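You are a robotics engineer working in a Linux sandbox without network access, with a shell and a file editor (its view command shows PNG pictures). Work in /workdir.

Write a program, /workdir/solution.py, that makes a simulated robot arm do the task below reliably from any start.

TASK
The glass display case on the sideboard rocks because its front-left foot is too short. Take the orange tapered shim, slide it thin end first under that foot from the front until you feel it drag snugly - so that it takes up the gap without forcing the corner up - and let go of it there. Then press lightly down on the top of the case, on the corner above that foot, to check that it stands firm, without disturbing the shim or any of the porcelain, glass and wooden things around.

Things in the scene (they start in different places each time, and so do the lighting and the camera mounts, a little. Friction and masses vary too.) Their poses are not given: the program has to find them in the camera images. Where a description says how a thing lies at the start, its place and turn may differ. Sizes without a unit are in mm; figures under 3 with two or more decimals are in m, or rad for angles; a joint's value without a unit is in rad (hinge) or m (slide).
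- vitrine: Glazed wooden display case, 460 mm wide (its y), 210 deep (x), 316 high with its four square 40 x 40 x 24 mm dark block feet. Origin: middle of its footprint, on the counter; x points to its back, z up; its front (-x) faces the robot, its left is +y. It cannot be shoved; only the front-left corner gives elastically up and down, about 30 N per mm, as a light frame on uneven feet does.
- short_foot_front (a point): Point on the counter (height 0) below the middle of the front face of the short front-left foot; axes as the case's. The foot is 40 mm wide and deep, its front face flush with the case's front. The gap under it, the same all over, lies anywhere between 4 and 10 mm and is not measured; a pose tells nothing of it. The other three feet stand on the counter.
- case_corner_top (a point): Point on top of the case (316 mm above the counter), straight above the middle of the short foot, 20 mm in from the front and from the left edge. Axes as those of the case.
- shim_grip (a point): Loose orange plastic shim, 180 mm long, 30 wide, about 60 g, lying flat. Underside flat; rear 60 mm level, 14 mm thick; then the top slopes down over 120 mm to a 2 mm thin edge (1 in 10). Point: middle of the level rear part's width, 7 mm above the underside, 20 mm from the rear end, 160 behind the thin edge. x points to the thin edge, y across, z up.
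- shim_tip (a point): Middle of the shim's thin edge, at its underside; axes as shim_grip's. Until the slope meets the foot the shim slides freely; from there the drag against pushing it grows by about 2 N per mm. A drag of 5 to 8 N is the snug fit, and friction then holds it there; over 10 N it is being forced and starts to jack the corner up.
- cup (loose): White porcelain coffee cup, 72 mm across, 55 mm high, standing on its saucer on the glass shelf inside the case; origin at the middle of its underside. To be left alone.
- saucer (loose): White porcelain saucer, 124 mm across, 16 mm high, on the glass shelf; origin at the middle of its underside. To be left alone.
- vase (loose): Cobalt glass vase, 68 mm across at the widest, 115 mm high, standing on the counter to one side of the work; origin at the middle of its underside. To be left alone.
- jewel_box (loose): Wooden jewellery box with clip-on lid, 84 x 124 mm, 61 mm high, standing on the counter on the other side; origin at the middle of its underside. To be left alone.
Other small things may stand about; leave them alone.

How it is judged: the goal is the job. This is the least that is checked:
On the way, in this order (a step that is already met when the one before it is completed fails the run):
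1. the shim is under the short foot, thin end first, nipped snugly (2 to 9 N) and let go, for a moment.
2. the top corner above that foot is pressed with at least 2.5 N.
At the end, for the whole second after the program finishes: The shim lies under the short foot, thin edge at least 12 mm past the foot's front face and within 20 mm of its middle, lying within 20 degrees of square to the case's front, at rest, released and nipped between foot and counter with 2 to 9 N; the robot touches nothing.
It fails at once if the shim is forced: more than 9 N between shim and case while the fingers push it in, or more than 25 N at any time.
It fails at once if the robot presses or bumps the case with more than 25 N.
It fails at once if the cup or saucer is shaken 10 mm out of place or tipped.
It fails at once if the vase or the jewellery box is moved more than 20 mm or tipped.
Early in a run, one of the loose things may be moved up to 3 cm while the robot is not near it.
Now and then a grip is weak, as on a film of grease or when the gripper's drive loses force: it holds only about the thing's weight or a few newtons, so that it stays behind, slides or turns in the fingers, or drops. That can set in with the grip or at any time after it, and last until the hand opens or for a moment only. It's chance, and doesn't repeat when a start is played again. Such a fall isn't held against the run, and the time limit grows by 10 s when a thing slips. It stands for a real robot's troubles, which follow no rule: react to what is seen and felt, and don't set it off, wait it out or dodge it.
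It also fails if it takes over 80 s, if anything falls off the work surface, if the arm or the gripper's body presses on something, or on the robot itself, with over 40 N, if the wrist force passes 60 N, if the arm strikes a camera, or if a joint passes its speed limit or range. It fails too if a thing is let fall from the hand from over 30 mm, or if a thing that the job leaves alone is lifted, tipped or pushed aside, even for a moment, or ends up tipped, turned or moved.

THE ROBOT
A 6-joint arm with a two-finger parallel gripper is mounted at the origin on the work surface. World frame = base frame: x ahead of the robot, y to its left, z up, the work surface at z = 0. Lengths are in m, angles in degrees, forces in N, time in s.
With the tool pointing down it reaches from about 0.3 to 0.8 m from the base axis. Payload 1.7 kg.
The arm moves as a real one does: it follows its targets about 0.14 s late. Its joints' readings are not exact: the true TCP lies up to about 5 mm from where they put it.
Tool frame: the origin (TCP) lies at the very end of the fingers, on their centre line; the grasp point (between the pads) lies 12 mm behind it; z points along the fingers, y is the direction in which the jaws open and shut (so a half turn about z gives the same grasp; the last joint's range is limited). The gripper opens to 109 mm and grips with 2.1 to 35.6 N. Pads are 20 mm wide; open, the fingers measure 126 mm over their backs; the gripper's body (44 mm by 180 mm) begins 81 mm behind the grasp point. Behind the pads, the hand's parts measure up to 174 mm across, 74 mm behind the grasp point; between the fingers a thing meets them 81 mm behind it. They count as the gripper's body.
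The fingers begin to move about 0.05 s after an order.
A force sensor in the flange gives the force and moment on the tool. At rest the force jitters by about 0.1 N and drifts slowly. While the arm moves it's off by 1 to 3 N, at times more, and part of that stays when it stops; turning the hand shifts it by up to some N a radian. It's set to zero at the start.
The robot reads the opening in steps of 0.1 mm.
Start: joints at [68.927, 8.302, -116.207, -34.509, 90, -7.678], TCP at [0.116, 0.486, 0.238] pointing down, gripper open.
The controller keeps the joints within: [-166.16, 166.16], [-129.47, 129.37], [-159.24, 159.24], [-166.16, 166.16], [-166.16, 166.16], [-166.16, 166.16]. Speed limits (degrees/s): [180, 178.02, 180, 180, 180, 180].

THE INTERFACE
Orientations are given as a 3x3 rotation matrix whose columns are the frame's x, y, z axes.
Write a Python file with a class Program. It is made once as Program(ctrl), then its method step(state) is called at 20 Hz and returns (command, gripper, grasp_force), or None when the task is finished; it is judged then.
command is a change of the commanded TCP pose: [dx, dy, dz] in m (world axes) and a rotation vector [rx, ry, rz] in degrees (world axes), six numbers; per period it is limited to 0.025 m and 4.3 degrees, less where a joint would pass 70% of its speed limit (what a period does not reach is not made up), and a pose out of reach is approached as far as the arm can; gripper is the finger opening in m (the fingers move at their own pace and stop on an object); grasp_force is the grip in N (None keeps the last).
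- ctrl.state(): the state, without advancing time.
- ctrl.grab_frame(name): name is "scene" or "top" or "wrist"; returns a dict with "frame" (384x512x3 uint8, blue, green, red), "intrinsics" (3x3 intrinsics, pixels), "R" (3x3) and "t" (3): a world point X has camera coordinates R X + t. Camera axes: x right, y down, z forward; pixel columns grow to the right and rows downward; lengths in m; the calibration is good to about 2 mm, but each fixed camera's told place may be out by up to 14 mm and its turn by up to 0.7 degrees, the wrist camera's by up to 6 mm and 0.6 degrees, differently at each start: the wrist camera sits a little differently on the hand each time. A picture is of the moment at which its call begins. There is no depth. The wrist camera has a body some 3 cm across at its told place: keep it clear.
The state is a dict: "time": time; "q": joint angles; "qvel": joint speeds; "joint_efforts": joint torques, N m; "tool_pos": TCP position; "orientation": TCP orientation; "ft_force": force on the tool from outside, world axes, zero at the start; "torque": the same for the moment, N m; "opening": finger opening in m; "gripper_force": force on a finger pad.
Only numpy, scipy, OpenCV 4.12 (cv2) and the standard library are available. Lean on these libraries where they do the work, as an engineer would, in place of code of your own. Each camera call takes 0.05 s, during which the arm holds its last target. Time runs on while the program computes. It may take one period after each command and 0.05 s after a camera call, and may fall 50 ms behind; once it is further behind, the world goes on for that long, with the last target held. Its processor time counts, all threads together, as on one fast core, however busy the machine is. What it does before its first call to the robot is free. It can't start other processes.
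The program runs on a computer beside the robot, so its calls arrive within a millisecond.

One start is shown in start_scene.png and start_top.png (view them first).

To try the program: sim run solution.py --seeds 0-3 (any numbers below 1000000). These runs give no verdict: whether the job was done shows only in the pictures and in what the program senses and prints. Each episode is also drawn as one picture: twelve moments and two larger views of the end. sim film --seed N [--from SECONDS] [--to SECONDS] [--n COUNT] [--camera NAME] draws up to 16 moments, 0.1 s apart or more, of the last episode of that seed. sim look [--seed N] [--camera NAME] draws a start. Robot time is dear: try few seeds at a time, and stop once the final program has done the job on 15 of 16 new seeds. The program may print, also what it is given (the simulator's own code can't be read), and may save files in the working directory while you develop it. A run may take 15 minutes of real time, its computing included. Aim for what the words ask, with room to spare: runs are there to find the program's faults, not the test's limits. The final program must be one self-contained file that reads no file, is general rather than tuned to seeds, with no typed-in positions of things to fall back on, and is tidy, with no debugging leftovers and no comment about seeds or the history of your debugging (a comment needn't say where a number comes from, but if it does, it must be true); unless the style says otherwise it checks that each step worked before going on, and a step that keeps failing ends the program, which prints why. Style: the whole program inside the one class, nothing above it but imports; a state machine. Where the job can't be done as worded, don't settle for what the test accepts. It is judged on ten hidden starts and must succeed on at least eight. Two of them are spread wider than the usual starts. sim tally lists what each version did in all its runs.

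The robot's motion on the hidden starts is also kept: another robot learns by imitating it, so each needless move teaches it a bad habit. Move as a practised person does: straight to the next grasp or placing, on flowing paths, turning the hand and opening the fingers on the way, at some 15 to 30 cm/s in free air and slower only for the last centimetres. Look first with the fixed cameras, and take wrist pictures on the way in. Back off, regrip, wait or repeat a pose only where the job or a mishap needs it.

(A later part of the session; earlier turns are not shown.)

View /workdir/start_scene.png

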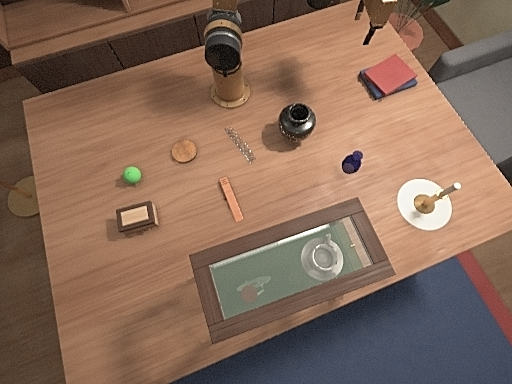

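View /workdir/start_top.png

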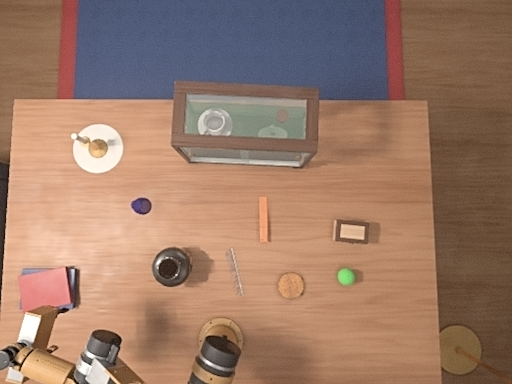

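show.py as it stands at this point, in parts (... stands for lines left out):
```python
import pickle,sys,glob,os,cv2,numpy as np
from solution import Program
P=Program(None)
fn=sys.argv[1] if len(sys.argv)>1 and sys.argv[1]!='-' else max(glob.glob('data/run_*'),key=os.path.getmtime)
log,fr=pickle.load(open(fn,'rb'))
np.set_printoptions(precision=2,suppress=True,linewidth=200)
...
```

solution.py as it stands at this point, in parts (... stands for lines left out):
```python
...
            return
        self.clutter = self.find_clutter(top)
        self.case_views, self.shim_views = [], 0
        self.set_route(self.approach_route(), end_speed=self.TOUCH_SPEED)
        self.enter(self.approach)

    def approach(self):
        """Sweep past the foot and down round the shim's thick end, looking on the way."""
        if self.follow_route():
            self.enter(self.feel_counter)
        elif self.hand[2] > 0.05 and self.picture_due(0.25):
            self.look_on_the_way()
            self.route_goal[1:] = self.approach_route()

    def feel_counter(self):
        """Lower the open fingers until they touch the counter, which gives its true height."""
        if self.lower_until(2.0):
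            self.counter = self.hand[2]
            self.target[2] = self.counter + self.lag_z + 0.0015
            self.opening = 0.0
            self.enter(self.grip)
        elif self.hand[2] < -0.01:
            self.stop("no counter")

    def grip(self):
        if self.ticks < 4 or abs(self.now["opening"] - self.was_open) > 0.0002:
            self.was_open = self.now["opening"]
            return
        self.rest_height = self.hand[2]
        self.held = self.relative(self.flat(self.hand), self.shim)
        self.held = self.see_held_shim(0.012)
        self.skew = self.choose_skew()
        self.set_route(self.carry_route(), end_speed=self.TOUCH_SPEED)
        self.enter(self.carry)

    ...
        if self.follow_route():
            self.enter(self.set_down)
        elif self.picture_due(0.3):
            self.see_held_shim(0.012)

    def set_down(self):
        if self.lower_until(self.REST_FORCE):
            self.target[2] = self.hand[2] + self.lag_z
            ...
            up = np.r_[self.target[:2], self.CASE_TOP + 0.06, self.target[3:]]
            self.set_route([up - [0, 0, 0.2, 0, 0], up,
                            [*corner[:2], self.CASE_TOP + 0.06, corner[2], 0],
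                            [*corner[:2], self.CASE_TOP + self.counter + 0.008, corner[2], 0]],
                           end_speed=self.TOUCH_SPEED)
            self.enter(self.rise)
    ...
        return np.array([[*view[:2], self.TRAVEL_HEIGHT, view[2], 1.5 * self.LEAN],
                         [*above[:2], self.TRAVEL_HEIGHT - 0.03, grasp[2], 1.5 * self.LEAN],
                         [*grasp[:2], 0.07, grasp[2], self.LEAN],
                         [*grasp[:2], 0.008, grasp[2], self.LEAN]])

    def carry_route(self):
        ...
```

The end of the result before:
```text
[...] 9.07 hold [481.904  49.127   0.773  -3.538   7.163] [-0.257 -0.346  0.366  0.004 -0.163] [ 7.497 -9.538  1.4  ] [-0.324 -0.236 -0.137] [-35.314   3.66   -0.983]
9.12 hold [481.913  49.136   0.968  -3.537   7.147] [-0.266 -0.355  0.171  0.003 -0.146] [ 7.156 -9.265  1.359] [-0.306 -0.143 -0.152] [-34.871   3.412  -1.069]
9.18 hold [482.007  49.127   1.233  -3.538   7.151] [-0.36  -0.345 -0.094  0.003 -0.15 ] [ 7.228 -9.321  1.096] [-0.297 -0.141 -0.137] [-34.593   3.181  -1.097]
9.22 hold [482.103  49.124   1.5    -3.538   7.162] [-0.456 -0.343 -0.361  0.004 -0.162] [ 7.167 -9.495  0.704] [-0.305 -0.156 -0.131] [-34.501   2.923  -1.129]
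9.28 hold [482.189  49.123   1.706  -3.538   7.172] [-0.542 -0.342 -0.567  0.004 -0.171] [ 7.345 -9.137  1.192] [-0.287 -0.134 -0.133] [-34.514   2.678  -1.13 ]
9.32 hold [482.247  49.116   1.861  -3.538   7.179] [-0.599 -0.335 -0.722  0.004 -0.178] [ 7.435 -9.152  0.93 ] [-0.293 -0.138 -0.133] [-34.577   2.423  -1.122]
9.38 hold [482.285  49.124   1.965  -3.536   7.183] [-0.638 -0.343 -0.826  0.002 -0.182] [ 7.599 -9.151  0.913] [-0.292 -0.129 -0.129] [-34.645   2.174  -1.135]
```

```bash
cd /workdir; python3 - <<'E'
s=open('solution.py').read()
a=s.index("    def feel_counter");b=s.index("    def grip(")
s=s[:a]+s[b:]
s=s.replace("""            self.enter(self.feel_counter)""","""            self.enter(self.grip)""")
s=s.replace("self.set_route(self.approach_route(), end_speed=self.TOUCH_SPEED)","self.set_route(self.approach_route())")
s=s.replace("[*grasp[:2], 0.008,","[*grasp[:2], 0.0035,")
s=s.replace("""        if self.ticks < 4 or abs""","""        if self.ticks > 2:
            self.opening = 0.0
        if self.ticks < 7 or abs""")
s=s.replace("""        self.held = self.see_held_shim(0.012)
""","""        self.held = self.see_held_shim(0.004)
""")
a=s.index("    def set_down");b=s.index("    def hold(")
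s=s[:a]+'''    def dip(self, dz):
        ahead = np.array([np.cos(self.hand[3]), np.sin(self.hand[3])])
        self.target += dz * np.r_[0.86 * ahead, 1, 0, 1 / 0.23]

    def set_down(self):
        ahead = np.array([np.cos(self.hand[3]), np.sin(self.hand[3])])
        if self.ticks <= 6:
            self.zero = np.median(self.forces[-3:], axis=0)
        if self.ticks > 6 and self.forces[-1][2] - self.zero[2] > 1.5:
            self.dip(0.0008)
            self.enter(self.slide)
        else:
            self.dip(-0.008 * self.PERIOD)
        self.target[:2] += ahead * self.PERIOD * 0.014

    def slide(self):
        force = np.mean(self.forces[-2:], axis=0) - self.zero
        ahead = np.array([np.cos(self.hand[3]), np.sin(self.hand[3])])
        drag = -force[:2] @ ahead - 0.5 * force[2]
        self.dip(0.0005 * self.PERIOD * np.clip(force[2] - self.REST_FORCE, -5, 10))
        if self.ticks == 1: self.slow = False
        if drag > 1.5 and self.depth() > 0.01 and not self.slow:
            self.slow = True
            self.target[:2] -= ahead * 0.0006
        self.target[:2] += ahead * self.PERIOD * (0.0015 if self.slow else self.SLIDE_SPEED)
        if drag > 4.5 or self.depth() > self.MAX_DEPTH:
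            self.enter(self.hold)
        elif self.picture_due(1.0) and not self.slow:
            self.see_held_shim(0.004)

'''+s[b:]
s=s.replace("self.CASE_TOP + self.counter + 0.008","self.CASE_TOP + 0.006").replace("see_held_shim(0.012)","see_held_shim(0.004)")
s=s.replace("self.set_route(self.carry_route(), end_speed=self.TOUCH_SPEED)","self.set_route(self.carry_route())").replace("25.0\n","20.0\n")
open('solution.py','w').write(s)
E
cat > plot.py <<'E'
import pickle,sys,glob,os,cv2,numpy as np
fns=sys.argv[1:] 
if len(fns)==1 and fns[0].isdigit(): fns=sorted(glob.glob('data/run_*'),key=os.path.getmtime)[-int(fns[0]):]
ims=[]
for fn in fns:
    log,fr=pickle.load(open(fn,'rb'))
    L=[l for l in log if l['state'] in('set_down','slide','snug','hold','release','regrip')]
    im=np.full((380,950,3),255,np.uint8)
    if L:
        t=np.array([l['time'] for l in L]);t-=t[0];h=np.array([l['hand'] for l in L]);F=np.array([l['ft_force']-l['zero'] for l in L])
        dr=-(F[:,0]*np.cos(h[:,3])+F[:,1]*np.sin(h[:,3]));d=np.array([l['depth'] for l in L])
        X=lambda t:(t*900/max(10,tm)+30);tm=t[-1];Y=lambda f:320-f*25
        for f in range(-2,13):cv2.line(im,(30,int(Y(f))),(940,int(Y(f))),(0,0,0) if f==0 else (220,220,220));cv2.putText(im,str(f),(3,int(Y(f))+4),0,.4,0)
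        for k in range(int(tm)+1):cv2.line(im,(int(X(k)),0),(int(X(k)),380),(220,220,220))
        cs=[(dr,(0,0,255)),(F[:,2],(255,0,0)),(d*100,(0,150,0)),((h[:,2]-h[-1,2])*1e3+10,(150,0,150)),((h[:,4]-h[-1,4])*57.3+8,(0,150,200))]
        cs.append((np.array([l['extra'].get('drag') or 0 for l in L]),(0,0,0)))
        for y,c in cs: cv2.polylines(im,[np.c_[X(t),Y(np.nan_to_num(y))].astype(np.int32)],False,c,1,cv2.LINE_AA)
        for i in range(1,len(L)):
            if L[i]['state']!=L[i-1]['state']: cv2.line(im,(int(X(t[i])),0),(int(X(t[i])),380),(120,120,120))
    cv2.putText(im,fn,(40,370),0,.45,0);ims.append(im)
if len(ims)>1:
    if len(ims)%2: ims.append(ims[0]*0)
    ims=[np.hstack(ims[i:i+2]) for i in range(0,len(ims),2)]
cv2.imwrite('pics/p.png',np.vstack(ims))
E
cat solution.py devtail.py > dev.py; sim run dev.py --seeds 0-1; python3 show.py - set_down,slide,hold,release,q; python3 plot.py 2
```

View /workdir/pics/p.png

```text
seed 0: ran (56.63 s, 0.07 s of it while the program computed)
  peaks (forces smoothed over 0.04 s; joint_speed as a share of its limit): {'wrist_N': 19.62, 'joint_speed': 0.35}
  printed:
    done
    /workdir/data/run_11_112148.pkl
    survey@0.0 approach@0.2 grip@4.8 carry@5.4 set_down@7.1 slide@7.8 hold@48.6 release@49.7 rise@50.3 press@53.0 leave@54.1
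seed 1: ran (21.27 s, 0.07 s of it while the program computed)
  peaks (forces smoothed over 0.04 s; joint_speed as a share of its limit): {'wrist_N': 12.08, 'joint_speed': 0.42}
  printed:
    done
    /workdir/data/run_10_82864.pkl
    survey@0.0 approach@0.2 grip@4.3 carry@4.9 set_down@6.7 slide@7.2 hold@13.2 release@14.3 rise@14.9 press@17.6 leave@18.7
seed 0 drawn, picture: /workdir/pics/film_12_0.png
seed 1 drawn, picture: /workdir/pics/film_12_1.png
2 run
7.12 set_down z 11.00 tz 8.78 d -18.16 lag 0.49 [ 0.24 -0.01  0.18] op 29.8 gf 20.0
7.17 set_down z 10.41 tz 8.38 d -18.22 lag 0.92 [0.01 0.23 0.  ] op 29.8 gf 20.0
7.22 set_down z 10.00 tz 7.98 d -18.12 lag 1.18 [-0.23  0.01 -0.25] op 29.8 gf 20.0
7.28 set_down z 9.77 tz 7.58 d -17.75 lag 1.17 [-0.18 -0.18 -0.19] op 29.8 gf 20.0
7.33 set_down z 9.35 tz 7.18 d -17.44 lag 1.22 [-0.22 -0.05  0.07] op 29.8 gf 20.0
7.38 set_down z 8.91 tz 6.78 d -17.09 lag 1.23 [-0.   -0.02  0.  ] op 29.8 gf 20.0
7.42 set_down z 8.43 tz 6.38 d -16.76 lag 1.25 [ 0.68  0.03 -0.14] op 29.8 gf 20.0
7.47 set_down z 7.93 tz 5.98 d -16.45 lag 1.30 [ 0.25  0.03 -0.2 ] op 29.8 gf 20.0
7.53 set_down z 7.41 tz 5.58 d -16.16 lag 1.37 [0.22 0.24 0.17] op 29.8 gf 20.0
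7.58 set_down z 6.94 tz 5.18 d -15.83 lag 1.39 [0.37 0.37 0.22] op 29.8 gf 20.0
7.62 set_down z 6.45 tz 4.78 d -15.51 lag 1.43 [0.79 0.31 0.2 ] op 29.8 gf 20.0
7.67 set_down z 5.97 tz 4.38 d -15.19 lag 1.47 [1.14 0.3  0.89] op 29.8 gf 20.0
7.72 set_down z 5.47 tz 3.98 d -14.89 lag 1.52 [1.09 0.77 0.68] op 29.8 gf 20.0
7.78 set_down z 5.23 tz 4.78 d -14.42 lag 2.45 [ 6.82  0.5  11.86] op 29.8 gf 20.0
7.83 slide    z 5.13 tz 5.03 d -13.94 lag 2.58 [ 8.48  0.38 14.73] op 29.8 gf 20.0
7.88 slide    z 5.08 tz 5.28 d -13.41 lag 2.67 [10.59  0.57 18.  ] op 29.8 gf 20.0
7.92 slide    z 5.10 tz 5.53 d -12.76 lag 2.63 [ 8.96  0.62 15.4 ] op 29.8 gf 20.0
7.97 slide    z 5.11 tz 5.78 d -12.12 lag 2.60 [ 7.51  0.03 12.01] op 29.8 gf 20.0
8.07 slide    z 5.14 tz 5.96 d -11.08 lag 2.13 [3.98 0.67 6.44] op 29.8 gf 20.0
8.12 slide    z 5.15 tz 6.05 d -10.75 lag 2.27 [3.33 0.41 4.72] op 29.8 gf 20.0
8.18 slide    z 5.15 tz 6.10 d -10.41 lag 2.37 [2.36 0.5  2.99] op 29.8 gf 20.0
8.22 slide    z 5.17 tz 6.11 d -10.01 lag 2.38 [1.75 0.19 2.02] op 29.8 gf 20.0
8.28 slide    z 5.17 tz 6.10 d -9.57 lag 2.33 [1.11 0.17 0.82] op 29.8 gf 20.0
8.32 slide    z 5.21 tz 6.07 d -9.12 lag 2.26 [ 1.22 -0.54  0.92] op 29.8 gf 20.0
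8.38 slide    z 5.39 tz 6.03 d -8.62 lag 2.12 [ 1.16 -0.31  0.29] op 29.8 gf 20.0
8.43 slide    z 5.68 tz 5.99 d -8.07 lag 1.94 [ 1.12 -0.09  0.52] op 29.8 gf 20.0
8.47 slide    z 5.97 tz 5.96 d -7.51 lag 1.75 [ 1.05 -0.08  0.47] op 29.8 gf 20.0
8.53 slide    z 6.19 tz 5.91 d -7.01 lag 1.61 [ 0.96  0.32 -0.05] op 29.8 gf 20.0
8.57 slide    z 6.33 tz 5.86 d -6.55 lag 1.51 [ 0.75  0.04 -0.23] op 29.8 gf 20.0
8.62 slide    z 6.42 tz 5.80 d -6.13 lag 1.43 [ 0.72 -0.34 -0.37] op 29.8 gf 20.0
8.68 slide    z 6.47 tz 5.74 d -5.72 lag 1.37 [ 0.84 -0.09 -0.34] op 29.8 gf 20.0
8.72 slide    z 6.48 tz 5.69 d -5.33 lag 1.34 [0.54 0.15 0.04] op 29.8 gf 20.0
8.78 slide    z 6.48 tz 5.64 d -4.94 lag 1.31 [ 0.14  0.1  -0.24] op 29.8 gf 20.0
8.82 slide    z 6.46 tz 5.58 d -4.57 lag 1.28 [ 0.86  0.26 -0.46] op 29.8 gf 20.0
8.88 slide    z 6.45 tz 5.52 d -4.20 lag 1.25 [ 0.88  0.09 -0.43] op 29.8 gf 20.0
8.93 slide    z 6.41 tz 5.46 d -3.83 lag 1.24 [0.99 0.08 0.25] op 29.8 gf 20.0
8.97 slide    z 6.38 tz 5.42 d -3.47 lag 1.24 [ 0.86 -0.41  0.21] op 29.8 gf 20.0
9.07 slide    z 6.32 tz 5.37 d -2.77 lag 0.91 [ 1.09 -0.28  0.15] op 29.8 gf 20.0
9.12 slide    z 6.30 tz 5.33 d -2.54 lag 1.04 [ 1.08 -0.03  0.32] op 29.8 gf 20.0
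9.18 slide    z 6.23 tz 5.29 d -2.32 lag 1.18 [ 1.12 -0.09  0.22] op 29.8 gf 20.0
9.22 slide    z 6.19 tz 5.24 d -2.02 lag 1.25 [ 1.25 -0.28 -0.01] op 29.8 gf 20.0
9.28 slide    z 6.16 tz 5.20 d -1.66 lag 1.25 [1.08 0.11 0.63] op 29.8 gf 20.0
9.32 slide    z 6.13 tz 5.16 d -1.29 lag 1.24 [0.93 0.14 0.37] op 29.8 gf 20.0
9.38 slide    z 6.10 tz 5.12 d -0.92 lag 1.24 [0.77 0.12 0.36] op 29.8 gf 20.0
9.43 slide    z 6.06 tz 5.08 d -0.55 lag 1.24 [1.03 0.11 0.45] op 29.8 gf 20.0
9.47 slide    z 6.01 tz 5.04 d -0.19 lag 1.24 [ 0.83 -0.08  0.31] op 29.8 gf 20.0
9.53 slide    z 5.98 tz 4.99 d 0.18 lag 1.24 [ 0.79  0.04 -0.02] op 29.8 gf 20.0
9.57 slide    z 5.94 tz 4.94 d 0.54 lag 1.23 [ 0.89 -0.03  0.11] op 29.8 gf 20.0
9.62 slide    z 5.89 tz 4.90 d 0.90 lag 1.24 [0.63 0.05 0.55] op 29.8 gf 20.0
9.68 slide    z 5.85 tz 4.87 d 1.26 lag 1.24 [ 1.07 -0.54  0.58] op 29.8 gf 20.0
9.72 slide    z 5.80 tz 4.82 d 1.61 lag 1.26 [ 1.19 -0.27  0.06] op 29.8 gf 20.0
9.78 slide    z 5.77 tz 4.78 d 1.99 lag 1.25 [ 1.12 -0.29  0.44] op 29.8 gf 20.0
9.82 slide    z 5.72 tz 4.74 d 2.34 lag 1.26 [ 0.78 -0.22  0.38] op 29.8 gf 20.0
9.88 slide    z 5.68 tz 4.70 d 2.72 lag 1.24 [1.13 0.08 0.56] op 29.8 gf 20.0
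9.93 slide    z 5.65 tz 4.67 d 3.11 lag 1.22 [0.87 0.01 0.62] op 29.8 gf 20.0
9.97 slide    z 5.61 tz 4.63 d 3.49 lag 1.21 [ 1.52 -0.14  0.75] op 29.8 gf 20.0
10.07 slide    z 5.55 tz 4.60 d 4.19 lag 0.88 [1.35 0.15 0.74] op 29.8 gf 20.0
10.12 slide    z 5.52 tz 4.57 d 4.42 lag 1.01 [1.08 0.41 0.54] op 29.8 gf 20.0
10.18 slide    z 5.46 tz 4.53 d 4.66 lag 1.15 [1.05 0.2  0.76] op 29.8 gf 20.0
10.22 slide    z 5.43 tz 4.50 d 4.97 lag 1.21 [1.45 0.25 0.79] op 29.8 gf 20.0
10.28 slide    z 5.40 tz 4.47 d 5.33 lag 1.23 [ 1.23 -0.34  0.74] op 29.8 gf 20.0
10.32 slide    z 5.38 tz 4.44 d 5.72 lag 1.21 [1.04 0.03 0.88] op 29.8 gf 20.0
10.38 slide    z 5.35 tz 4.41 d 6.10 lag 1.21 [ 1.07 -0.08  0.81] op 29.8 gf 20.0
10.43 slide    z 5.32 tz 4.38 d 6.46 lag 1.22 [0.91 0.1  0.84] op 29.8 gf 20.0
10.47 slide    z 5.29 tz 4.36 d 6.84 lag 1.21 [0.95 0.16 0.81] op 29.8 gf 20.0
10.53 slide    z 5.27 tz 4.32 d 7.22 lag 1.21 [1.28 0.14 0.76] op 29.8 gf 20.0
10.57 slide    z 5.22 tz 4.30 d 7.58 lag 1.22 [1.41 0.07 0.9 ] op 29.8 gf 20.0
10.62 slide    z 5.20 tz 4.27 d 7.96 lag 1.21 [1.11 0.05 0.94] op 29.8 gf 20.0
10.68 slide    z 5.17 tz 4.24 d 8.32 lag 1.23 [1.1  0.03 1.15] op 29.8 gf 20.0
10.72 slide    z 5.15 tz 4.22 d 8.71 lag 1.23 [ 1.18 -0.1   0.98] op 29.8 gf 20.0
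10.78 slide    z 5.12 tz 4.20 d 9.08 lag 1.23 [1.52 0.02 1.09] op 29.8 gf 20.0
10.82 slide    z 5.10 tz 4.17 d 9.46 lag 1.23 [ 1.41 -0.24  1.01] op 29.8 gf 20.0
10.88 slide    z 5.07 tz 4.15 d 9.83 lag 1.24 [1.48 0.11 1.16] op 29.8 gf 20.0
10.93 slide    z 5.05 tz 4.13 d 10.22 lag 1.23 [1.49 0.04 0.95] op 29.8 gf 20.0
10.97 slide    z 5.04 tz 4.11 d 10.61 lag 1.23 [ 1.5  -0.06  1.35] op 29.8 gf 20.0
11.07 slide    z 5.04 tz 4.09 d 11.33 lag 0.88 [1.8  0.22 1.06] op 29.8 gf 20.0
11.12 slide    z 5.04 tz 4.07 d 11.59 lag 1.02 [ 2.15 -0.09  1.79] op 29.8 gf 20.0
11.18 slide    z 5.03 tz 4.07 d 11.86 lag 1.15 [ 2.81 -0.03  2.15] op 29.8 gf 20.0
11.22 slide    z 5.03 tz 4.08 d 12.18 lag 1.23 [2.59 0.1  2.75] op 29.8 gf 20.0
11.28 slide    z 5.02 tz 4.10 d 12.56 lag 0.35 [3.21 0.01 2.8 ] op 29.8 gf 20.0
11.32 slide    z 5.03 tz 4.12 d 12.96 lag 0.03 [ 3.   -0.08  2.41] op 29.8 gf 20.0
11.38 slide    z 5.02 tz 4.11 d 13.23 lag -0.17 [ 2.14 -0.16  1.33] op 29.8 gf 20.0
11.43 slide    z 5.03 tz 4.10 d 13.27 lag -0.14 [1.99 0.19 1.48] op 29.8 gf 20.0
11.47 slide    z 5.04 tz 4.08 d 13.27 lag -0.08 [2.04 0.23 1.32] op 29.8 gf 20.0
11.53 slide    z 5.04 tz 4.07 d 13.28 lag -0.03 [2.08 0.15 1.47] op 29.8 gf 20.0
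11.57 slide    z 5.02 tz 4.06 d 13.26 lag 0.06 [2.13 0.18 1.5 ] op 29.8 gf 20.0
11.62 slide    z 5.03 tz 4.04 d 13.27 lag 0.11 [2.17 0.24 1.6 ] op 29.8 gf 20.0
11.68 slide    z 5.01 tz 4.07 d 13.30 lag 0.17 [ 3.88 -0.32  4.46] op 29.8 gf 20.0
11.72 slide    z 5.02 tz 4.12 d 13.45 lag 0.15 [3.2  0.   3.74] op 29.8 gf 20.0
11.78 slide    z 5.01 tz 4.16 d 13.56 lag 0.15 [2.96 0.06 3.57] op 29.8 gf 20.0
11.82 slide    z 5.01 tz 4.20 d 13.65 lag 0.17 [2.78 0.09 3.26] op 29.8 gf 20.0
11.88 slide    z 5.00 tz 4.22 d 13.71 lag 0.20 [ 2.63 -0.06  2.45] op 29.8 gf 20.0
11.93 slide    z 5.03 tz 4.23 d 13.81 lag 0.18 [ 2.22 -0.    2.06] op 29.8 gf 20.0
11.97 slide    z 5.02 tz 4.22 d 13.89 lag 0.17 [ 1.64 -0.13  1.2 ] op 29.8 gf 20.0
12.03 slide    z 5.04 tz 4.19 d 13.97 lag 0.14 [ 1.54 -0.1   0.62] op 29.8 gf 20.0
12.07 slide    z 5.05 tz 4.16 d 14.06 lag 0.09 [1.32 0.25 0.53] op 29.8 gf 20.0
12.12 slide    z 5.06 tz 4.12 d 14.14 lag 0.06 [ 1.15 -0.05  0.6 ] op 29.8 gf 20.0
12.18 slide    z 5.05 tz 4.08 d 14.21 lag 0.03 [ 1.25 -0.07  0.46] op 29.8 gf 20.0
12.22 slide    z 5.04 tz 4.05 d 14.27 lag 0.01 [1.5 0.3 0.6] op 29.8 gf 20.0
12.28 slide    z 5.04 tz 4.01 d 14.33 lag -0.00 [1.48 0.05 0.66] op 29.8 gf 20.0
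12.32 slide    z 5.03 tz 3.98 d 14.40 lag -0.02 [1.79 0.27 1.16] op 29.8 gf 20.0
12.38 slide    z 5.02 tz 3.97 d 14.46 lag -0.02 [2.07 0.28 1.46] op 29.8 gf 20.0
12.43 slide    z 5.01 tz 3.96 d 14.52 lag -0.01 [2.24 0.32 1.92] op 29.8 gf 20.0
12.47 slide    z 5.01 tz 3.97 d 14.59 lag 0.00 [2.65 0.23 2.88] op 29.8 gf 20.0
12.53 slide    z 5.01 tz 3.99 d 14.65 lag 0.03 [2.7  0.23 2.96] op 29.8 gf 20.0
12.57 slide    z 5.01 tz 4.02 d 14.73 lag 0.06 [2.74 0.24 3.47] op 29.8 gf 20.0
12.62 slide    z 5.00 tz 4.06 d 14.80 lag 0.10 [2.77 0.19 3.42] op 29.8 gf 20.0
12.68 slide    z 5.01 tz 4.09 d 14.88 lag 0.12 [2.76 0.17 3.21] op 29.8 gf 20.0
12.72 slide    z 5.01 tz 4.12 d 14.96 lag 0.14 [2.61 0.37 3.06] op 29.8 gf 20.0
12.78 slide    z 5.00 tz 4.14 d 15.03 lag 0.16 [2.42 0.36 2.46] op 29.8 gf 20.0
12.82 slide    z 5.01 tz 4.14 d 15.12 lag 0.15 [1.91 0.39 2.04] op 29.8 gf 20.0
12.88 slide    z 5.02 tz 4.14 d 15.20 lag 0.14 [1.79 0.44 1.63] op 29.8 gf 20.0
12.93 slide    z 5.02 tz 4.12 d 15.28 lag 0.12 [1.41 0.2  1.06] op 29.8 gf 20.0
12.97 slide    z 5.04 tz 4.10 d 15.37 lag 0.08 [1.16 0.21 0.9 ] op 29.8 gf 20.0
13.03 slide    z 5.04 tz 4.07 d 15.44 lag 0.06 [ 1.11 -0.07  0.74] op 29.8 gf 20.0
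13.07 slide    z 5.04 tz 4.04 d 15.53 lag 0.02 [0.91 0.35 0.62] op 29.8 gf 20.0
13.12 slide    z 5.05 tz 4.01 d 15.62 lag -0.02 [1.05 0.44 0.96] op 29.8 gf 20.0
13.18 slide    z 5.06 tz 3.98 d 15.72 lag -0.07 [1.07 0.51 0.82] op 29.8 gf 20.0
13.22 slide    z 5.03 tz 3.95 d 15.76 lag -0.07 [1.3  0.2  0.95] op 29.8 gf 20.0
13.28 slide    z 5.02 tz 3.93 d 15.82 lag -0.07 [1.6  0.29 1.23] op 29.8 gf 20.0
13.32 slide    z 5.03 tz 3.92 d 15.89 lag -0.07 [1.88 0.04 1.78] op 29.8 gf 20.0
13.38 slide    z 5.01 tz 3.92 d 15.93 lag -0.04 [2.04 0.22 2.3 ] op 29.8 gf 20.0
13.43 slide    z 5.01 tz 3.93 d 16.00 lag -0.02 [2.42 0.24 2.83] op 29.8 gf 20.0
13.47 slide    z 5.01 tz 3.95 d 16.08 lag -0.01 [2.8  0.09 3.  ] op 29.8 gf 20.0
13.53 slide    z 5.01 tz 3.98 d 16.15 lag 0.02 [2.7  0.15 3.25] op 29.8 gf 20.0
13.57 slide    z 5.00 tz 4.01 d 16.22 lag 0.05 [2.63 0.06 2.92] op 29.8 gf 20.0
13.62 slide    z 5.00 tz 4.03 d 16.30 lag 0.06 [2.64 0.04 2.75] op 29.8 gf 20.0
13.68 slide    z 5.01 tz 4.05 d 16.39 lag 0.06 [2.36 0.19 2.52] op 29.8 gf 20.0
13.72 slide    z 5.00 tz 4.05 d 16.46 lag 0.07 [ 2.41 -0.02  2.07] op 29.8 gf 20.0
13.78 slide    z 5.02 tz 4.05 d 16.55 lag 0.06 [1.88 0.08 1.73] op 29.8 gf 20.0
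13.82 slide    z 5.02 tz 4.04 d 16.63 lag 0.04 [1.67 0.11 1.34] op 29.8 gf 20.0
13.88 slide    z 5.02 tz 4.02 d 16.70 lag 0.03 [1.62 0.22 1.15] op 29.8 gf 20.0
13.93 slide    z 5.02 tz 4.00 d 16.78 lag 0.00 [ 1.42 -0.    1.15] op 29.8 gf 20.0
13.97 slide    z 5.04 tz 3.98 d 16.87 lag -0.03 [1.8  0.16 1.25] op 29.8 gf 20.0
14.03 slide    z 5.03 tz 3.96 d 16.93 lag -0.03 [1.56 0.17 0.91] op 29.8 gf 20.0
14.07 slide    z 5.02 tz 3.93 d 16.99 lag -0.04 [1.44 0.28 0.97] op 29.8 gf 20.0
14.12 slide    z 5.02 tz 3.90 d 17.06 lag -0.06 [1.65 0.28 1.01] op 29.8 gf 20.0
14.18 slide    z 5.01 tz 3.88 d 17.13 lag -0.07 [1.8  0.36 1.25] op 29.8 gf 20.0
14.22 slide    z 5.00 tz 3.87 d 17.20 lag -0.07 [1.81 0.4  1.48] op 29.8 gf 20.0
14.28 slide    z 5.01 tz 3.86 d 17.27 lag -0.08 [2.   0.12 1.84] op 29.8 gf 20.0
14.32 slide    z 5.00 tz 3.86 d 17.33 lag -0.07 [2.1  0.26 2.02] op 29.8 gf 20.0
14.38 slide    z 5.00 tz 3.86 d 17.40 lag -0.06 [2.36 0.1  2.51] op 29.8 gf 20.0
14.43 slide    z 5.00 tz 3.87 d 17.48 lag -0.05 [2.42 0.08 2.44] op 29.8 gf 20.0
14.47 slide    z 5.00 tz 3.89 d 17.54 lag -0.02 [2.42 0.05 2.71] op 29.8 gf 20.0
14.53 slide    z 4.99 tz 3.91 d 17.61 lag -0.01 [2.55 0.09 2.86] op 29.8 gf 20.0
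14.57 slide    z 5.00 tz 3.93 d 17.70 lag 0.00 [2.4  0.   2.69] op 29.8 gf 20.0
14.62 slide    z 5.00 tz 3.94 d 17.77 lag 0.02 [ 2.3  -0.13  2.16] op 29.8 gf 20.0
14.68 slide    z 5.00 tz 3.94 d 17.85 lag 0.01 [2.08 0.09 1.86] op 29.8 gf 20.0
14.72 slide    z 5.01 tz 3.93 d 17.93 lag -0.00 [2.03 0.   1.64] op 29.8 gf 20.0
14.78 slide    z 5.00 tz 3.92 d 18.00 lag -0.01 [1.5  0.22 1.2 ] op 29.8 gf 20.0
14.82 slide    z 5.00 tz 3.90 d 18.07 lag -0.03 [1.69 0.25 1.14] op 29.8 gf 20.0
14.88 slide    z 5.00 tz 3.87 d 18.15 lag -0.05 [1.5  0.03 0.9 ] op 29.8 gf 20.0
14.93 slide    z 5.00 tz 3.84 d 18.22 lag -0.07 [ 1.36 -0.04  0.79] op 29.8 gf 20.0
14.97 slide    z 5.00 tz 3.82 d 18.30 lag -0.09 [1.57 0.15 0.95] op 29.8 gf 20.0
15.03 slide    z 5.00 tz 3.79 d 18.36 lag -0.10 [ 1.76 -0.03  1.15] op 29.8 gf 20.0
15.07 slide    z 4.99 tz 3.78 d 18.43 lag -0.11 [1.84 0.03 1.55] op 29.8 gf 20.0
15.12 slide    z 5.00 tz 3.77 d 18.50 lag -0.11 [2.15 0.08 1.84] op 29.8 gf 20.0
15.18 slide    z 4.99 tz 3.77 d 18.57 lag -0.10 [2.23 0.05 2.24] op 29.8 gf 20.0
15.22 slide    z 4.98 tz 3.78 d 18.63 lag -0.08 [2.39 0.06 2.59] op 29.8 gf 20.0
15.28 slide    z 4.99 tz 3.79 d 18.71 lag -0.08 [ 2.3  -0.13  2.5 ] op 29.8 gf 20.0
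15.32 slide    z 4.99 tz 3.80 d 18.78 lag -0.06 [ 2.43 -0.18  2.45] op 29.8 gf 20.0
15.38 slide    z 4.98 tz 3.81 d 18.85 lag -0.05 [ 2.26 -0.25  2.41] op 29.8 gf 20.0
15.43 slide    z 4.98 tz 3.83 d 18.93 lag -0.04 [ 2.1  -0.19  2.39] op 29.8 gf 20.0
15.47 slide    z 4.99 tz 3.83 d 19.00 lag -0.03 [ 2.19 -0.2   1.92] op 29.8 gf 20.0
15.53 slide    z 4.99 tz 3.82 d 19.08 lag -0.04 [ 2.25 -0.2   1.69] op 29.8 gf 20.0
15.57 slide    z 4.98 tz 3.82 d 19.15 lag -0.04 [ 1.99 -0.34  1.83] op 29.8 gf 20.0
15.62 slide    z 4.98 tz 3.83 d 19.24 lag -0.04 [2.69 0.   3.49] op 29.8 gf 20.0
15.68 slide    z 4.96 tz 3.91 d 19.30 lag 0.03 [ 4.1  -0.21  6.28] op 29.8 gf 20.0
15.72 slide    z 4.97 tz 4.00 d 19.38 lag 0.10 [ 3.53 -0.09  5.05] op 29.8 gf 20.0
15.78 slide    z 4.99 tz 4.06 d 19.49 lag 0.12 [3.05 0.08 3.74] op 29.8 gf 20.0
15.82 slide    z 4.97 tz 4.10 d 19.58 lag 0.14 [3.17 0.03 3.9 ] op 29.8 gf 20.0
15.88 slide    z 4.98 tz 4.15 d 19.70 lag 0.14 [3.02 0.01 3.86] op 29.8 gf 20.0
15.93 slide    z 4.97 tz 4.19 d 19.79 lag 0.17 [2.97 0.22 3.57] op 29.8 gf 20.0
15.97 slide    z 4.96 tz 4.26 d 19.83 lag 0.26 [4.44 0.39 6.02] op 29.8 gf 20.0
16.02 slide    z 4.96 tz 4.35 d 19.91 lag 0.33 [ 3.55 -0.03  4.97] op 29.8 gf 20.0
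< truncated lines 191-687 >
...tz 3.99 d 57.08 lag 0.11 [1.66 0.73 1.29] op 29.8 gf 20.0
40.92 slide    z 4.84 tz 3.96 d 57.16 lag 0.09 [1.68 0.72 0.91] op 29.8 gf 20.0
40.98 slide    z 4.84 tz 3.94 d 57.23 lag 0.07 [1.47 0.58 1.  ] op 29.8 gf 20.0
41.02 slide    z 4.85 tz 3.91 d 57.30 lag 0.05 [1.58 0.8  1.04] op 29.8 gf 20.0
41.08 slide    z 4.84 tz 3.89 d 57.36 lag 0.05 [1.59 0.59 1.07] op 29.8 gf 20.0
41.12 slide    z 4.85 tz 3.87 d 57.43 lag 0.03 [1.62 0.73 1.13] op 29.8 gf 20.0
41.17 slide    z 4.85 tz 3.85 d 57.49 lag 0.03 [1.38 0.68 1.16] op 29.8 gf 20.0
41.23 slide    z 4.84 tz 3.82 d 57.55 lag 0.02 [1.33 0.59 1.05] op 29.8 gf 20.0
41.27 slide    z 4.84 tz 3.80 d 57.63 lag 0.00 [1.33 0.58 1.01] op 29.8 gf 20.0
41.33 slide    z 4.84 tz 3.78 d 57.69 lag -0.01 [1.2  0.61 1.19] op 29.8 gf 20.0
41.38 slide    z 4.85 tz 3.75 d 57.77 lag -0.03 [1.5  0.53 1.02] op 29.8 gf 20.0
41.42 slide    z 4.85 tz 3.73 d 57.83 lag -0.04 [1.05 0.66 0.99] op 29.8 gf 20.0
41.48 slide    z 4.79 tz 3.74 d 57.90 lag -0.02 [2.54 0.61 3.62] op 29.8 gf 20.0
41.52 slide    z 4.78 tz 3.77 d 57.99 lag -0.00 [2.72 0.43 3.39] op 29.8 gf 20.0
41.58 slide    z 4.80 tz 3.80 d 58.09 lag -0.02 [2.39 0.53 2.42] op 29.8 gf 20.0
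41.62 slide    z 4.77 tz 3.85 d 58.14 lag 0.06 [4.02 0.53 5.7 ] op 29.8 gf 20.0
41.67 slide    z 4.77 tz 3.93 d 58.21 lag 0.13 [3.72 0.45 5.08] op 29.8 gf 20.0
41.73 slide    z 4.78 tz 4.01 d 58.28 lag 0.20 [3.71 0.47 4.69] op 29.8 gf 20.0
41.77 slide    z 4.78 tz 4.06 d 58.35 lag 0.26 [3.18 0.61 3.98] op 29.8 gf 20.0
41.83 slide    z 4.79 tz 4.10 d 58.43 lag 0.28 [2.64 0.6  3.01] op 29.8 gf 20.0
41.88 slide    z 4.79 tz 4.11 d 58.49 lag 0.31 [1.79 0.65 1.9 ] op 29.8 gf 20.0
41.92 slide    z 4.79 tz 4.12 d 58.58 lag 0.30 [2.23 0.38 2.77] op 29.8 gf 20.0
41.98 slide    z 4.77 tz 4.16 d 58.66 lag 0.32 [3.09 0.4  4.26] op 29.8 gf 20.0
42.02 slide    z 4.79 tz 4.20 d 58.77 lag 0.33 [2.41 0.47 2.89] op 29.8 gf 20.0
42.08 slide    z 4.79 tz 4.21 d 58.87 lag 0.32 [2.21 0.7  2.35] op 29.8 gf 20.0
42.12 slide    z 4.79 tz 4.22 d 58.96 lag 0.30 [1.81 0.42 2.  ] op 29.8 gf 20.0
42.17 slide    z 4.79 tz 4.21 d 59.06 lag 0.27 [1.2  0.36 1.14] op 29.8 gf 20.0
42.23 slide    z 4.82 tz 4.18 d 59.16 lag 0.22 [0.96 0.56 0.68] op 29.8 gf 20.0
42.27 slide    z 4.86 tz 4.15 d 59.27 lag 0.15 [1.11 0.19 0.62] op 29.8 gf 20.0
42.33 slide    z 4.80 tz 4.12 d 59.30 lag 0.18 [1.01 0.06 1.38] op 29.8 gf 20.0
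42.38 slide    z 4.80 tz 4.11 d 59.37 lag 0.18 [1.63 0.08 1.89] op 29.8 gf 20.0
42.42 slide    z 4.79 tz 4.11 d 59.42 lag 0.20 [2.07 0.16 1.98] op 29.8 gf 20.0
42.48 slide    z 4.79 tz 4.11 d 59.48 lag 0.22 [1.7  0.03 1.77] op 29.8 gf 20.0
42.52 slide    z 4.79 tz 4.10 d 59.55 lag 0.22 [1.73 0.12 1.62] op 29.8 gf 20.0
42.58 slide    z 4.80 tz 4.09 d 59.62 lag 0.20 [1.6  0.16 1.35] op 29.8 gf 20.0
42.62 slide    z 4.79 tz 4.07 d 59.68 lag 0.21 [ 1.44 -0.    1.05] op 29.8 gf 20.0
42.67 slide    z 4.82 tz 4.04 d 59.77 lag 0.17 [1.16 0.29 0.9 ] op 29.8 gf 20.0
42.73 slide    z 4.83 tz 4.01 d 59.84 lag 0.15 [1.26 0.25 0.92] op 29.8 gf 20.0
42.77 slide    z 4.84 tz 3.98 d 59.93 lag 0.11 [0.95 0.09 0.65] op 29.8 gf 20.0
42.83 slide    z 4.86 tz 3.95 d 60.00 lag 0.08 [0.81 0.32 0.82] op 29.8 gf 20.0
42.88 slide    z 4.85 tz 3.93 d 60.07 lag 0.07 [1.   0.22 1.04] op 29.8 gf 20.0
42.92 slide    z 4.86 tz 3.90 d 60.14 lag 0.05 [1.34 0.14 0.7 ] op 29.8 gf 20.0
42.98 slide    z 4.86 tz 3.87 d 60.20 lag 0.03 [1.22 0.25 0.9 ] op 29.8 gf 20.0
43.02 slide    z 4.86 tz 3.84 d 60.27 lag 0.02 [1.13 0.08 0.8 ] op 29.8 gf 20.0
43.08 slide    z 4.85 tz 3.81 d 60.33 lag 0.00 [1.05 0.24 0.94] op 29.8 gf 20.0
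43.12 slide    z 4.84 tz 3.78 d 60.39 lag -0.00 [1.21 0.44 0.84] op 29.8 gf 20.0
43.17 slide    z 4.84 tz 3.75 d 60.46 lag -0.02 [0.91 0.1  0.88] op 29.8 gf 20.0
43.23 slide    z 4.83 tz 3.73 d 60.51 lag -0.02 [1.24 0.23 1.12] op 29.8 gf 20.0
43.27 slide    z 4.78 tz 3.72 d 60.57 lag -0.01 [ 1.73 -0.06  2.1 ] op 29.8 gf 20.0
43.33 slide    z 4.77 tz 3.74 d 60.67 lag -0.01 [2.61 0.14 3.75] op 29.8 gf 20.0
43.38 slide    z 4.78 tz 3.77 d 60.76 lag -0.01 [2.23 0.28 2.49] op 29.8 gf 20.0
43.42 slide    z 4.78 tz 3.81 d 60.84 lag 0.02 [3.49 0.24 4.73] op 29.8 gf 20.0
43.48 slide    z 4.76 tz 3.89 d 60.89 lag 0.11 [3.65 0.34 5.27] op 29.8 gf 20.0
43.52 slide    z 4.77 tz 3.97 d 60.97 lag 0.18 [3.67 0.27 5.04] op 29.8 gf 20.0
43.58 slide    z 4.78 tz 4.03 d 61.04 lag 0.24 [3.22 0.32 4.21] op 29.8 gf 20.0
43.62 slide    z 4.76 tz 4.08 d 61.10 lag 0.30 [2.83 0.47 3.36] op 29.8 gf 20.0
43.67 slide    z 4.78 tz 4.10 d 61.17 lag 0.31 [1.99 0.36 2.38] op 29.8 gf 20.0
43.73 slide    z 4.78 tz 4.10 d 61.25 lag 0.30 [1.69 0.46 1.46] op 29.8 gf 20.0
43.77 slide    z 4.77 tz 4.12 d 61.34 lag 0.31 [3.19 0.33 4.45] op 29.8 gf 20.0
43.83 slide    z 4.77 tz 4.17 d 61.44 lag 0.33 [2.65 0.41 3.5 ] op 29.8 gf 20.0
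43.88 slide    z 4.78 tz 4.19 d 61.54 lag 0.33 [2.18 0.15 2.55] op 29.8 gf 20.0
43.92 slide    z 4.78 tz 4.20 d 61.64 lag 0.31 [1.97 0.26 2.15] op 29.8 gf 20.0
43.98 slide    z 4.79 tz 4.20 d 61.73 lag 0.29 [1.76 0.13 1.64] op 29.8 gf 20.0
44.02 slide    z 4.79 tz 4.18 d 61.82 lag 0.26 [1.13 0.25 1.03] op 29.8 gf 20.0
44.08 slide    z 4.82 tz 4.16 d 61.93 lag 0.20 [1.25 0.11 0.78] op 29.8 gf 20.0
44.12 slide    z 4.82 tz 4.13 d 62.01 lag 0.18 [0.84 0.08 0.81] op 29.8 gf 20.0
44.17 slide    z 4.78 tz 4.12 d 62.04 lag 0.21 [1.89 0.4  2.32] op 29.8 gf 20.0
44.23 slide    z 4.78 tz 4.12 d 62.10 lag 0.22 [1.47 0.12 1.7 ] op 29.8 gf 20.0
44.27 slide    z 4.79 tz 4.10 d 62.17 lag 0.22 [1.69 0.23 1.43] op 29.8 gf 20.0
44.33 slide    z 4.78 tz 4.09 d 62.22 lag 0.23 [1.63 0.13 1.31] op 29.8 gf 20.0
44.38 slide    z 4.80 tz 4.07 d 62.31 lag 0.20 [1.47 0.05 0.82] op 29.8 gf 20.0
44.42 slide    z 4.80 tz 4.04 d 62.38 lag 0.18 [1.59 0.39 0.85] op 29.8 gf 20.0
44.48 slide    z 4.81 tz 4.01 d 62.45 lag 0.16 [1.44 0.39 0.69] op 29.8 gf 20.0
44.52 slide    z 4.82 tz 3.97 d 62.53 lag 0.12 [1.23 0.3  0.46] op 29.8 gf 20.0
44.58 slide    z 4.83 tz 3.93 d 62.61 lag 0.09 [1.36 0.32 0.69] op 29.8 gf 20.0
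44.62 slide    z 4.83 tz 3.90 d 62.67 lag 0.08 [ 1.44 -0.14  0.86] op 29.8 gf 20.0
44.67 slide    z 4.84 tz 3.87 d 62.74 lag 0.05 [1.32 0.15 0.62] op 29.8 gf 20.0
44.73 slide    z 4.82 tz 3.84 d 62.80 lag 0.04 [1.36 0.04 0.61] op 29.8 gf 20.0
44.77 slide    z 4.82 tz 3.80 d 62.86 lag 0.02 [1.59 0.13 0.62] op 29.8 gf 20.0
44.83 slide    z 4.82 tz 3.77 d 62.93 lag 0.00 [1.56 0.22 0.66] op 29.8 gf 20.0
44.88 slide    z 4.82 tz 3.74 d 62.99 lag -0.01 [1.38 0.03 0.75] op 29.8 gf 20.0
44.92 slide    z 4.81 tz 3.71 d 63.05 lag -0.03 [1.35 0.23 0.71] op 29.8 gf 20.0
44.98 slide    z 4.80 tz 3.67 d 63.11 lag -0.04 [1.21 0.11 0.7 ] op 29.8 gf 20.0
45.02 slide    z 4.79 tz 3.64 d 63.17 lag -0.05 [1.26 0.1  0.93] op 29.8 gf 20.0
45.08 slide    z 4.76 tz 3.65 d 63.25 lag -0.05 [ 2.99 -0.25  3.93] op 29.8 gf 20.0
45.12 slide    z 4.76 tz 3.69 d 63.35 lag -0.04 [ 2.81 -0.16  3.21] op 29.8 gf 20.0
45.17 slide    z 4.76 tz 3.75 d 63.44 lag -0.00 [ 3.72 -0.69  4.93] op 29.8 gf 20.0
45.23 slide    z 4.76 tz 3.83 d 63.49 lag 0.08 [ 3.78 -0.53  5.49] op 29.8 gf 20.0
45.27 slide    z 4.76 tz 3.90 d 63.57 lag 0.15 [ 3.68 -0.33  4.73] op 29.8 gf 20.0
45.33 slide    z 4.76 tz 3.96 d 63.64 lag 0.20 [ 3.28 -0.07  4.01] op 29.8 gf 20.0
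45.38 slide    z 4.77 tz 4.00 d 63.71 lag 0.24 [ 2.78 -0.15  2.85] op 29.8 gf 20.0
45.42 slide    z 4.77 tz 4.01 d 63.77 lag 0.27 [ 2.32 -0.02  2.13] op 29.8 gf 20.0
45.48 slide    z 4.75 tz 4.02 d 63.86 lag 0.26 [3.13 0.17 2.95] op 29.8 gf 20.0
45.52 slide    z 4.75 tz 4.07 d 63.96 lag 0.27 [3.49 0.5  4.53] op 29.8 gf 20.0
45.58 slide    z 4.76 tz 4.11 d 64.07 lag 0.27 [2.86 0.25 3.26] op 29.8 gf 20.0
45.62 slide    z 4.74 tz 4.14 d 64.16 lag 0.29 [2.66 0.23 3.08] op 29.8 gf 20.0
45.67 slide    z 4.75 tz 4.17 d 64.26 lag 0.28 [2.61 0.23 2.69] op 29.8 gf 20.0
45.73 slide    z 4.76 tz 4.17 d 64.34 lag 0.28 [2.05 0.18 1.86] op 29.8 gf 20.0
45.77 slide    z 4.77 tz 4.16 d 64.44 lag 0.24 [1.58 0.06 1.17] op 29.8 gf 20.0
45.83 slide    z 4.79 tz 4.14 d 64.55 lag 0.19 [1.34 0.08 0.84] op 29.8 gf 20.0
45.88 slide    z 4.77 tz 4.14 d 64.60 lag 0.22 [3.05 0.12 3.58] op 29.8 gf 20.0
45.92 slide    z 4.76 tz 4.17 d 64.66 lag 0.26 [2.55 0.25 2.64] op 29.8 gf 20.0
45.98 slide    z 4.77 tz 4.18 d 64.73 lag 0.27 [2.21 0.27 2.16] op 29.8 gf 20.0
46.02 slide    z 4.77 tz 4.18 d 64.80 lag 0.27 [2.07 0.19 1.58] op 29.8 gf 20.0
46.08 slide    z 4.77 tz 4.16 d 64.87 lag 0.26 [1.54 0.19 1.02] op 29.8 gf 20.0
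46.12 slide    z 4.79 tz 4.13 d 64.95 lag 0.24 [1.58 0.08 0.93] op 29.8 gf 20.0
46.17 slide    z 4.82 tz 4.10 d 65.04 lag 0.20 [1.31 0.09 0.77] op 29.8 gf 20.0
46.23 slide    z 4.85 tz 4.07 d 65.14 lag 0.15 [1.44 0.08 0.85] op 29.8 gf 20.0
46.27 slide    z 4.87 tz 4.04 d 65.22 lag 0.11 [1.22 0.13 0.78] op 29.8 gf 20.0
46.33 slide    z 4.89 tz 4.01 d 65.30 lag 0.08 [1.35 0.16 0.59] op 29.8 gf 20.0
46.38 slide    z 4.89 tz 3.98 d 65.37 lag 0.06 [1.32 0.13 0.69] op 29.8 gf 20.0
46.42 slide    z 4.89 tz 3.94 d 65.44 lag 0.03 [1.38 0.37 0.45] op 29.8 gf 20.0
46.48 slide    z 4.89 tz 3.90 d 65.51 lag 0.01 [1.5  0.03 0.53] op 29.8 gf 20.0
46.52 slide    z 4.89 tz 3.87 d 65.57 lag -0.01 [1.27 0.24 0.41] op 29.8 gf 20.0
46.58 slide    z 4.87 tz 3.83 d 65.61 lag -0.01 [1.28 0.22 0.73] op 29.8 gf 20.0
46.62 slide    z 4.88 tz 3.80 d 65.69 lag -0.04 [ 1.24 -0.26  0.57] op 29.8 gf 20.0
46.67 slide    z 4.86 tz 3.76 d 65.74 lag -0.05 [1.48 0.28 0.55] op 29.8 gf 20.0
46.73 slide    z 4.86 tz 3.72 d 65.80 lag -0.06 [1.42 0.31 0.53] op 29.8 gf 20.0
46.77 slide    z 4.78 tz 3.69 d 65.84 lag -0.06 [1.6  0.18 0.79] op 29.8 gf 20.0
46.83 slide    z 4.76 tz 3.70 d 65.92 lag -0.06 [ 2.91 -0.12  3.65] op 29.8 gf 20.0
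46.88 slide    z 4.75 tz 3.72 d 66.01 lag -0.05 [2.14 0.18 2.22] op 29.8 gf 20.0
46.92 slide    z 4.74 tz 3.77 d 66.07 lag 0.00 [3.95 0.15 5.55] op 29.8 gf 20.0
46.98 slide    z 4.73 tz 3.85 d 66.13 lag 0.09 [3.68 0.34 5.  ] op 29.8 gf 20.0
47.02 slide    z 4.74 tz 3.92 d 66.20 lag 0.16 [3.47 0.04 4.8 ] op 29.8 gf 20.0
47.08 slide    z 4.75 tz 3.98 d 66.27 lag 0.21 [3.29 0.28 4.21] op 29.8 gf 20.0
47.12 slide    z 4.76 tz 4.02 d 66.35 lag 0.25 [2.82 0.58 3.12] op 29.8 gf 20.0
47.17 slide    z 4.76 tz 4.04 d 66.42 lag 0.26 [1.84 0.37 2.13] op 29.8 gf 20.0
47.23 slide    z 4.75 tz 4.05 d 66.49 lag 0.27 [2.43 0.22 2.78] op 29.8 gf 20.0
47.27 slide    z 4.74 tz 4.10 d 66.59 lag 0.29 [3.54 0.56 4.71] op 29.8 gf 20.0
47.33 slide    z 4.74 tz 4.14 d 66.67 lag 0.32 [2.79 0.57 3.25] op 29.8 gf 20.0
47.38 slide    z 4.75 tz 4.18 d 66.77 lag 0.33 [2.69 0.49 3.18] op 29.8 gf 20.0
47.42 slide    z 4.75 tz 4.20 d 66.86 lag 0.33 [2.41 0.12 2.76] op 29.8 gf 20.0
47.48 slide    z 4.76 tz 4.21 d 66.95 lag 0.33 [2.32 0.17 2.09] op 29.8 gf 20.0
47.52 slide    z 4.76 tz 4.20 d 67.03 lag 0.32 [1.85 0.37 1.18] op 29.8 gf 20.0
47.58 slide    z 4.76 tz 4.18 d 67.11 lag 0.29 [1.79 0.22 1.04] op 29.8 gf 20.0
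47.62 slide    z 4.76 tz 4.16 d 67.19 lag 0.27 [1.85 0.19 1.1 ] op 29.8 gf 20.0
47.67 slide    z 4.75 tz 4.15 d 67.24 lag 0.28 [2.75 0.09 2.65] op 29.8 gf 20.0
47.73 slide    z 4.76 tz 4.17 d 67.31 lag 0.30 [2.95 0.13 2.55] op 29.8 gf 20.0
47.77 slide    z 4.75 tz 4.18 d 67.37 lag 0.33 [3.19 0.05 2.56] op 29.8 gf 20.0
47.83 slide    z 4.76 tz 4.19 d 67.43 lag 0.36 [2.9  0.17 2.32] op 29.8 gf 20.0
47.88 slide    z 4.75 tz 4.20 d 67.48 lag 0.38 [2.78 0.37 2.05] op 29.8 gf 20.0
47.92 slide    z 4.75 tz 4.19 d 67.55 lag 0.39 [2.63 0.16 1.48] op 29.8 gf 20.0
47.98 slide    z 4.75 tz 4.17 d 67.60 lag 0.40 [2.82 0.27 1.22] op 29.8 gf 20.0
48.02 slide    z 4.75 tz 4.15 d 67.66 lag 0.39 [2.66 0.34 1.1 ] op 29.8 gf 20.0
48.08 slide    z 4.76 tz 4.13 d 67.72 lag 0.39 [2.98 0.19 0.77] op 29.8 gf 20.0
48.12 slide    z 4.76 tz 4.10 d 67.79 lag 0.37 [3.12 0.12 0.68] op 29.8 gf 20.0
48.17 slide    z 4.77 tz 4.06 d 67.85 lag 0.35 [3.04 0.17 0.48] op 29.8 gf 20.0
48.23 slide    z 4.77 tz 4.02 d 67.91 lag 0.33 [3.67 0.03 0.48] op 29.8 gf 20.0
48.27 slide    z 4.76 tz 3.99 d 67.96 lag 0.32 [ 3.93 -0.01  0.69] op 29.8 gf 20.0
48.33 slide    z 4.77 tz 3.96 d 68.03 lag 0.30 [4.18 0.   0.81] op 29.8 gf 20.0
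48.38 slide    z 4.76 tz 3.94 d 68.09 lag 0.30 [4.58 0.15 1.75] op 29.8 gf 20.0
48.42 slide    z 4.74 tz 3.96 d 68.18 lag 0.30 [6.27 0.27 3.79] op 29.8 gf 20.0
48.48 slide    z 4.74 tz 4.00 d 68.27 lag 0.32 [6.28 0.09 3.53] op 29.8 gf 20.0
48.52 slide    z 4.74 tz 4.04 d 68.33 lag 0.37 [6.75 0.03 3.65] op 29.8 gf 20.0
48.58 hold     z 4.73 tz 4.04 d 68.37 lag 0.33 [ 7.97 -0.17  6.08] op 29.8 gf 20.0
48.62 hold     z 4.72 tz 4.04 d 68.41 lag 0.29 [ 8.14 -0.16  5.99] op 29.8 gf 20.0
48.67 hold     z 4.72 tz 4.04 d 68.44 lag 0.27 [ 8.33 -0.07  6.17] op 29.8 gf 20.0
48.73 hold     z 4.73 tz 4.04 d 68.47 lag 0.23 [8.19 0.15 6.24] op 29.8 gf 20.0
48.77 hold     z 4.73 tz 4.04 d 68.48 lag 0.22 [8.64 0.06 6.22] op 29.8 gf 20.0
48.83 hold     z 4.73 tz 4.04 d 68.47 lag 0.24 [8.65 0.08 6.39] op 29.8 gf 20.0
48.88 hold     z 4.73 tz 4.04 d 68.47 lag 0.23 [8.88 0.22 6.39] op 29.8 gf 20.0
48.92 hold     z 4.73 tz 4.04 d 68.47 lag 0.24 [8.74 0.09 6.47] op 29.8 gf 20.0
48.98 hold     z 4.73 tz 4.04 d 68.47 lag 0.23 [8.75 0.08 6.38] op 29.8 gf 20.0
49.02 hold     z 4.73 tz 4.04 d 68.47 lag 0.23 [8.61 0.27 6.31] op 29.8 gf 20.0
49.08 hold     z 4.72 tz 4.04 d 68.47 lag 0.23 [8.67 0.08 6.56] op 29.8 gf 20.0
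49.12 hold     z 4.73 tz 4.04 d 68.47 lag 0.23 [8.55 0.11 6.49] op 29.8 gf 20.0
49.17 hold     z 4.72 tz 4.04 d 68.47 lag 0.23 [8.71 0.35 6.32] op 29.8 gf 20.0
49.23 hold     z 4.72 tz 4.04 d 68.47 lag 0.24 [8.64 0.2  6.44] op 29.8 gf 20.0
49.27 hold     z 4.72 tz 4.04 d 68.47 lag 0.23 [8.77 0.02 6.34] op 29.8 gf 20.0
49.33 hold     z 4.72 tz 4.04 d 68.46 lag 0.24 [8.79 0.17 6.38] op 29.8 gf 20.0
49.38 hold     z 4.71 tz 4.04 d 68.46 lag 0.24 [8.66 0.14 6.47] op 29.8 gf 20.0
49.42 hold     z 4.73 tz 4.04 d 68.48 lag 0.23 [8.82 0.11 6.46] op 29.8 gf 20.0
49.48 hold     z 4.73 tz 4.04 d 68.47 lag 0.23 [8.68 0.08 6.28] op 29.8 gf 20.0
49.52 hold     z 4.72 tz 4.04 d 68.47 lag 0.23 [8.69 0.12 6.56] op 29.8 gf 20.0
49.58 hold     z 4.72 tz 4.04 d 68.47 lag 0.24 [8.77 0.1  6.25] op 29.8 gf 20.0
49.67 release  z 4.73 tz 4.04 d 68.47 lag 0.23 [8.41 0.15 6.26] op 29.8 gf 20.0
49.73 release  z 4.91 tz 4.04 d 68.88 lag -0.18 [0.46 0.12 1.03] op 33.1 gf 0.0
49.77 release  z 5.10 tz 4.04 d 69.30 lag -0.60 [0.46 0.17 0.5 ] op 39.5 gf 0.0
49.83 release  z 5.14 tz 4.04 d 69.42 lag -0.72 [0.65 0.05 0.81] op 46.8 gf 0.0
49.88 release  z 5.12 tz 4.04 d 69.40 lag -0.70 [0.7  0.16 0.53] op 54.2 gf 0.0
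49.92 release  z 5.12 tz 4.04 d 69.41 lag -0.70 [0.48 0.24 0.75] op 58.0 gf 0.0
49.98 release  z 5.12 tz 4.04 d 69.41 lag -0.71 [ 0.65 -0.11  0.56] op 59.3 gf 0.0
50.02 release  z 5.11 tz 4.04 d 69.41 lag -0.70 [0.71 0.23 0.59] op 59.8 gf 0.0
50.08 release  z 5.11 tz 4.04 d 69.40 lag -0.70 [0.64 0.   0.34] op 59.9 gf 0.0
50.12 release  z 5.12 tz 4.04 d 69.41 lag -0.71 [0.71 0.02 0.5 ] op 60.0 gf 0.0
50.17 release  z 5.12 tz 4.04 d 69.40 lag -0.70 [0.58 0.04 0.39] op 60.0 gf 0.0
cpu max [0.017, 0.035, 0.042, 0.044, 0.131]
```

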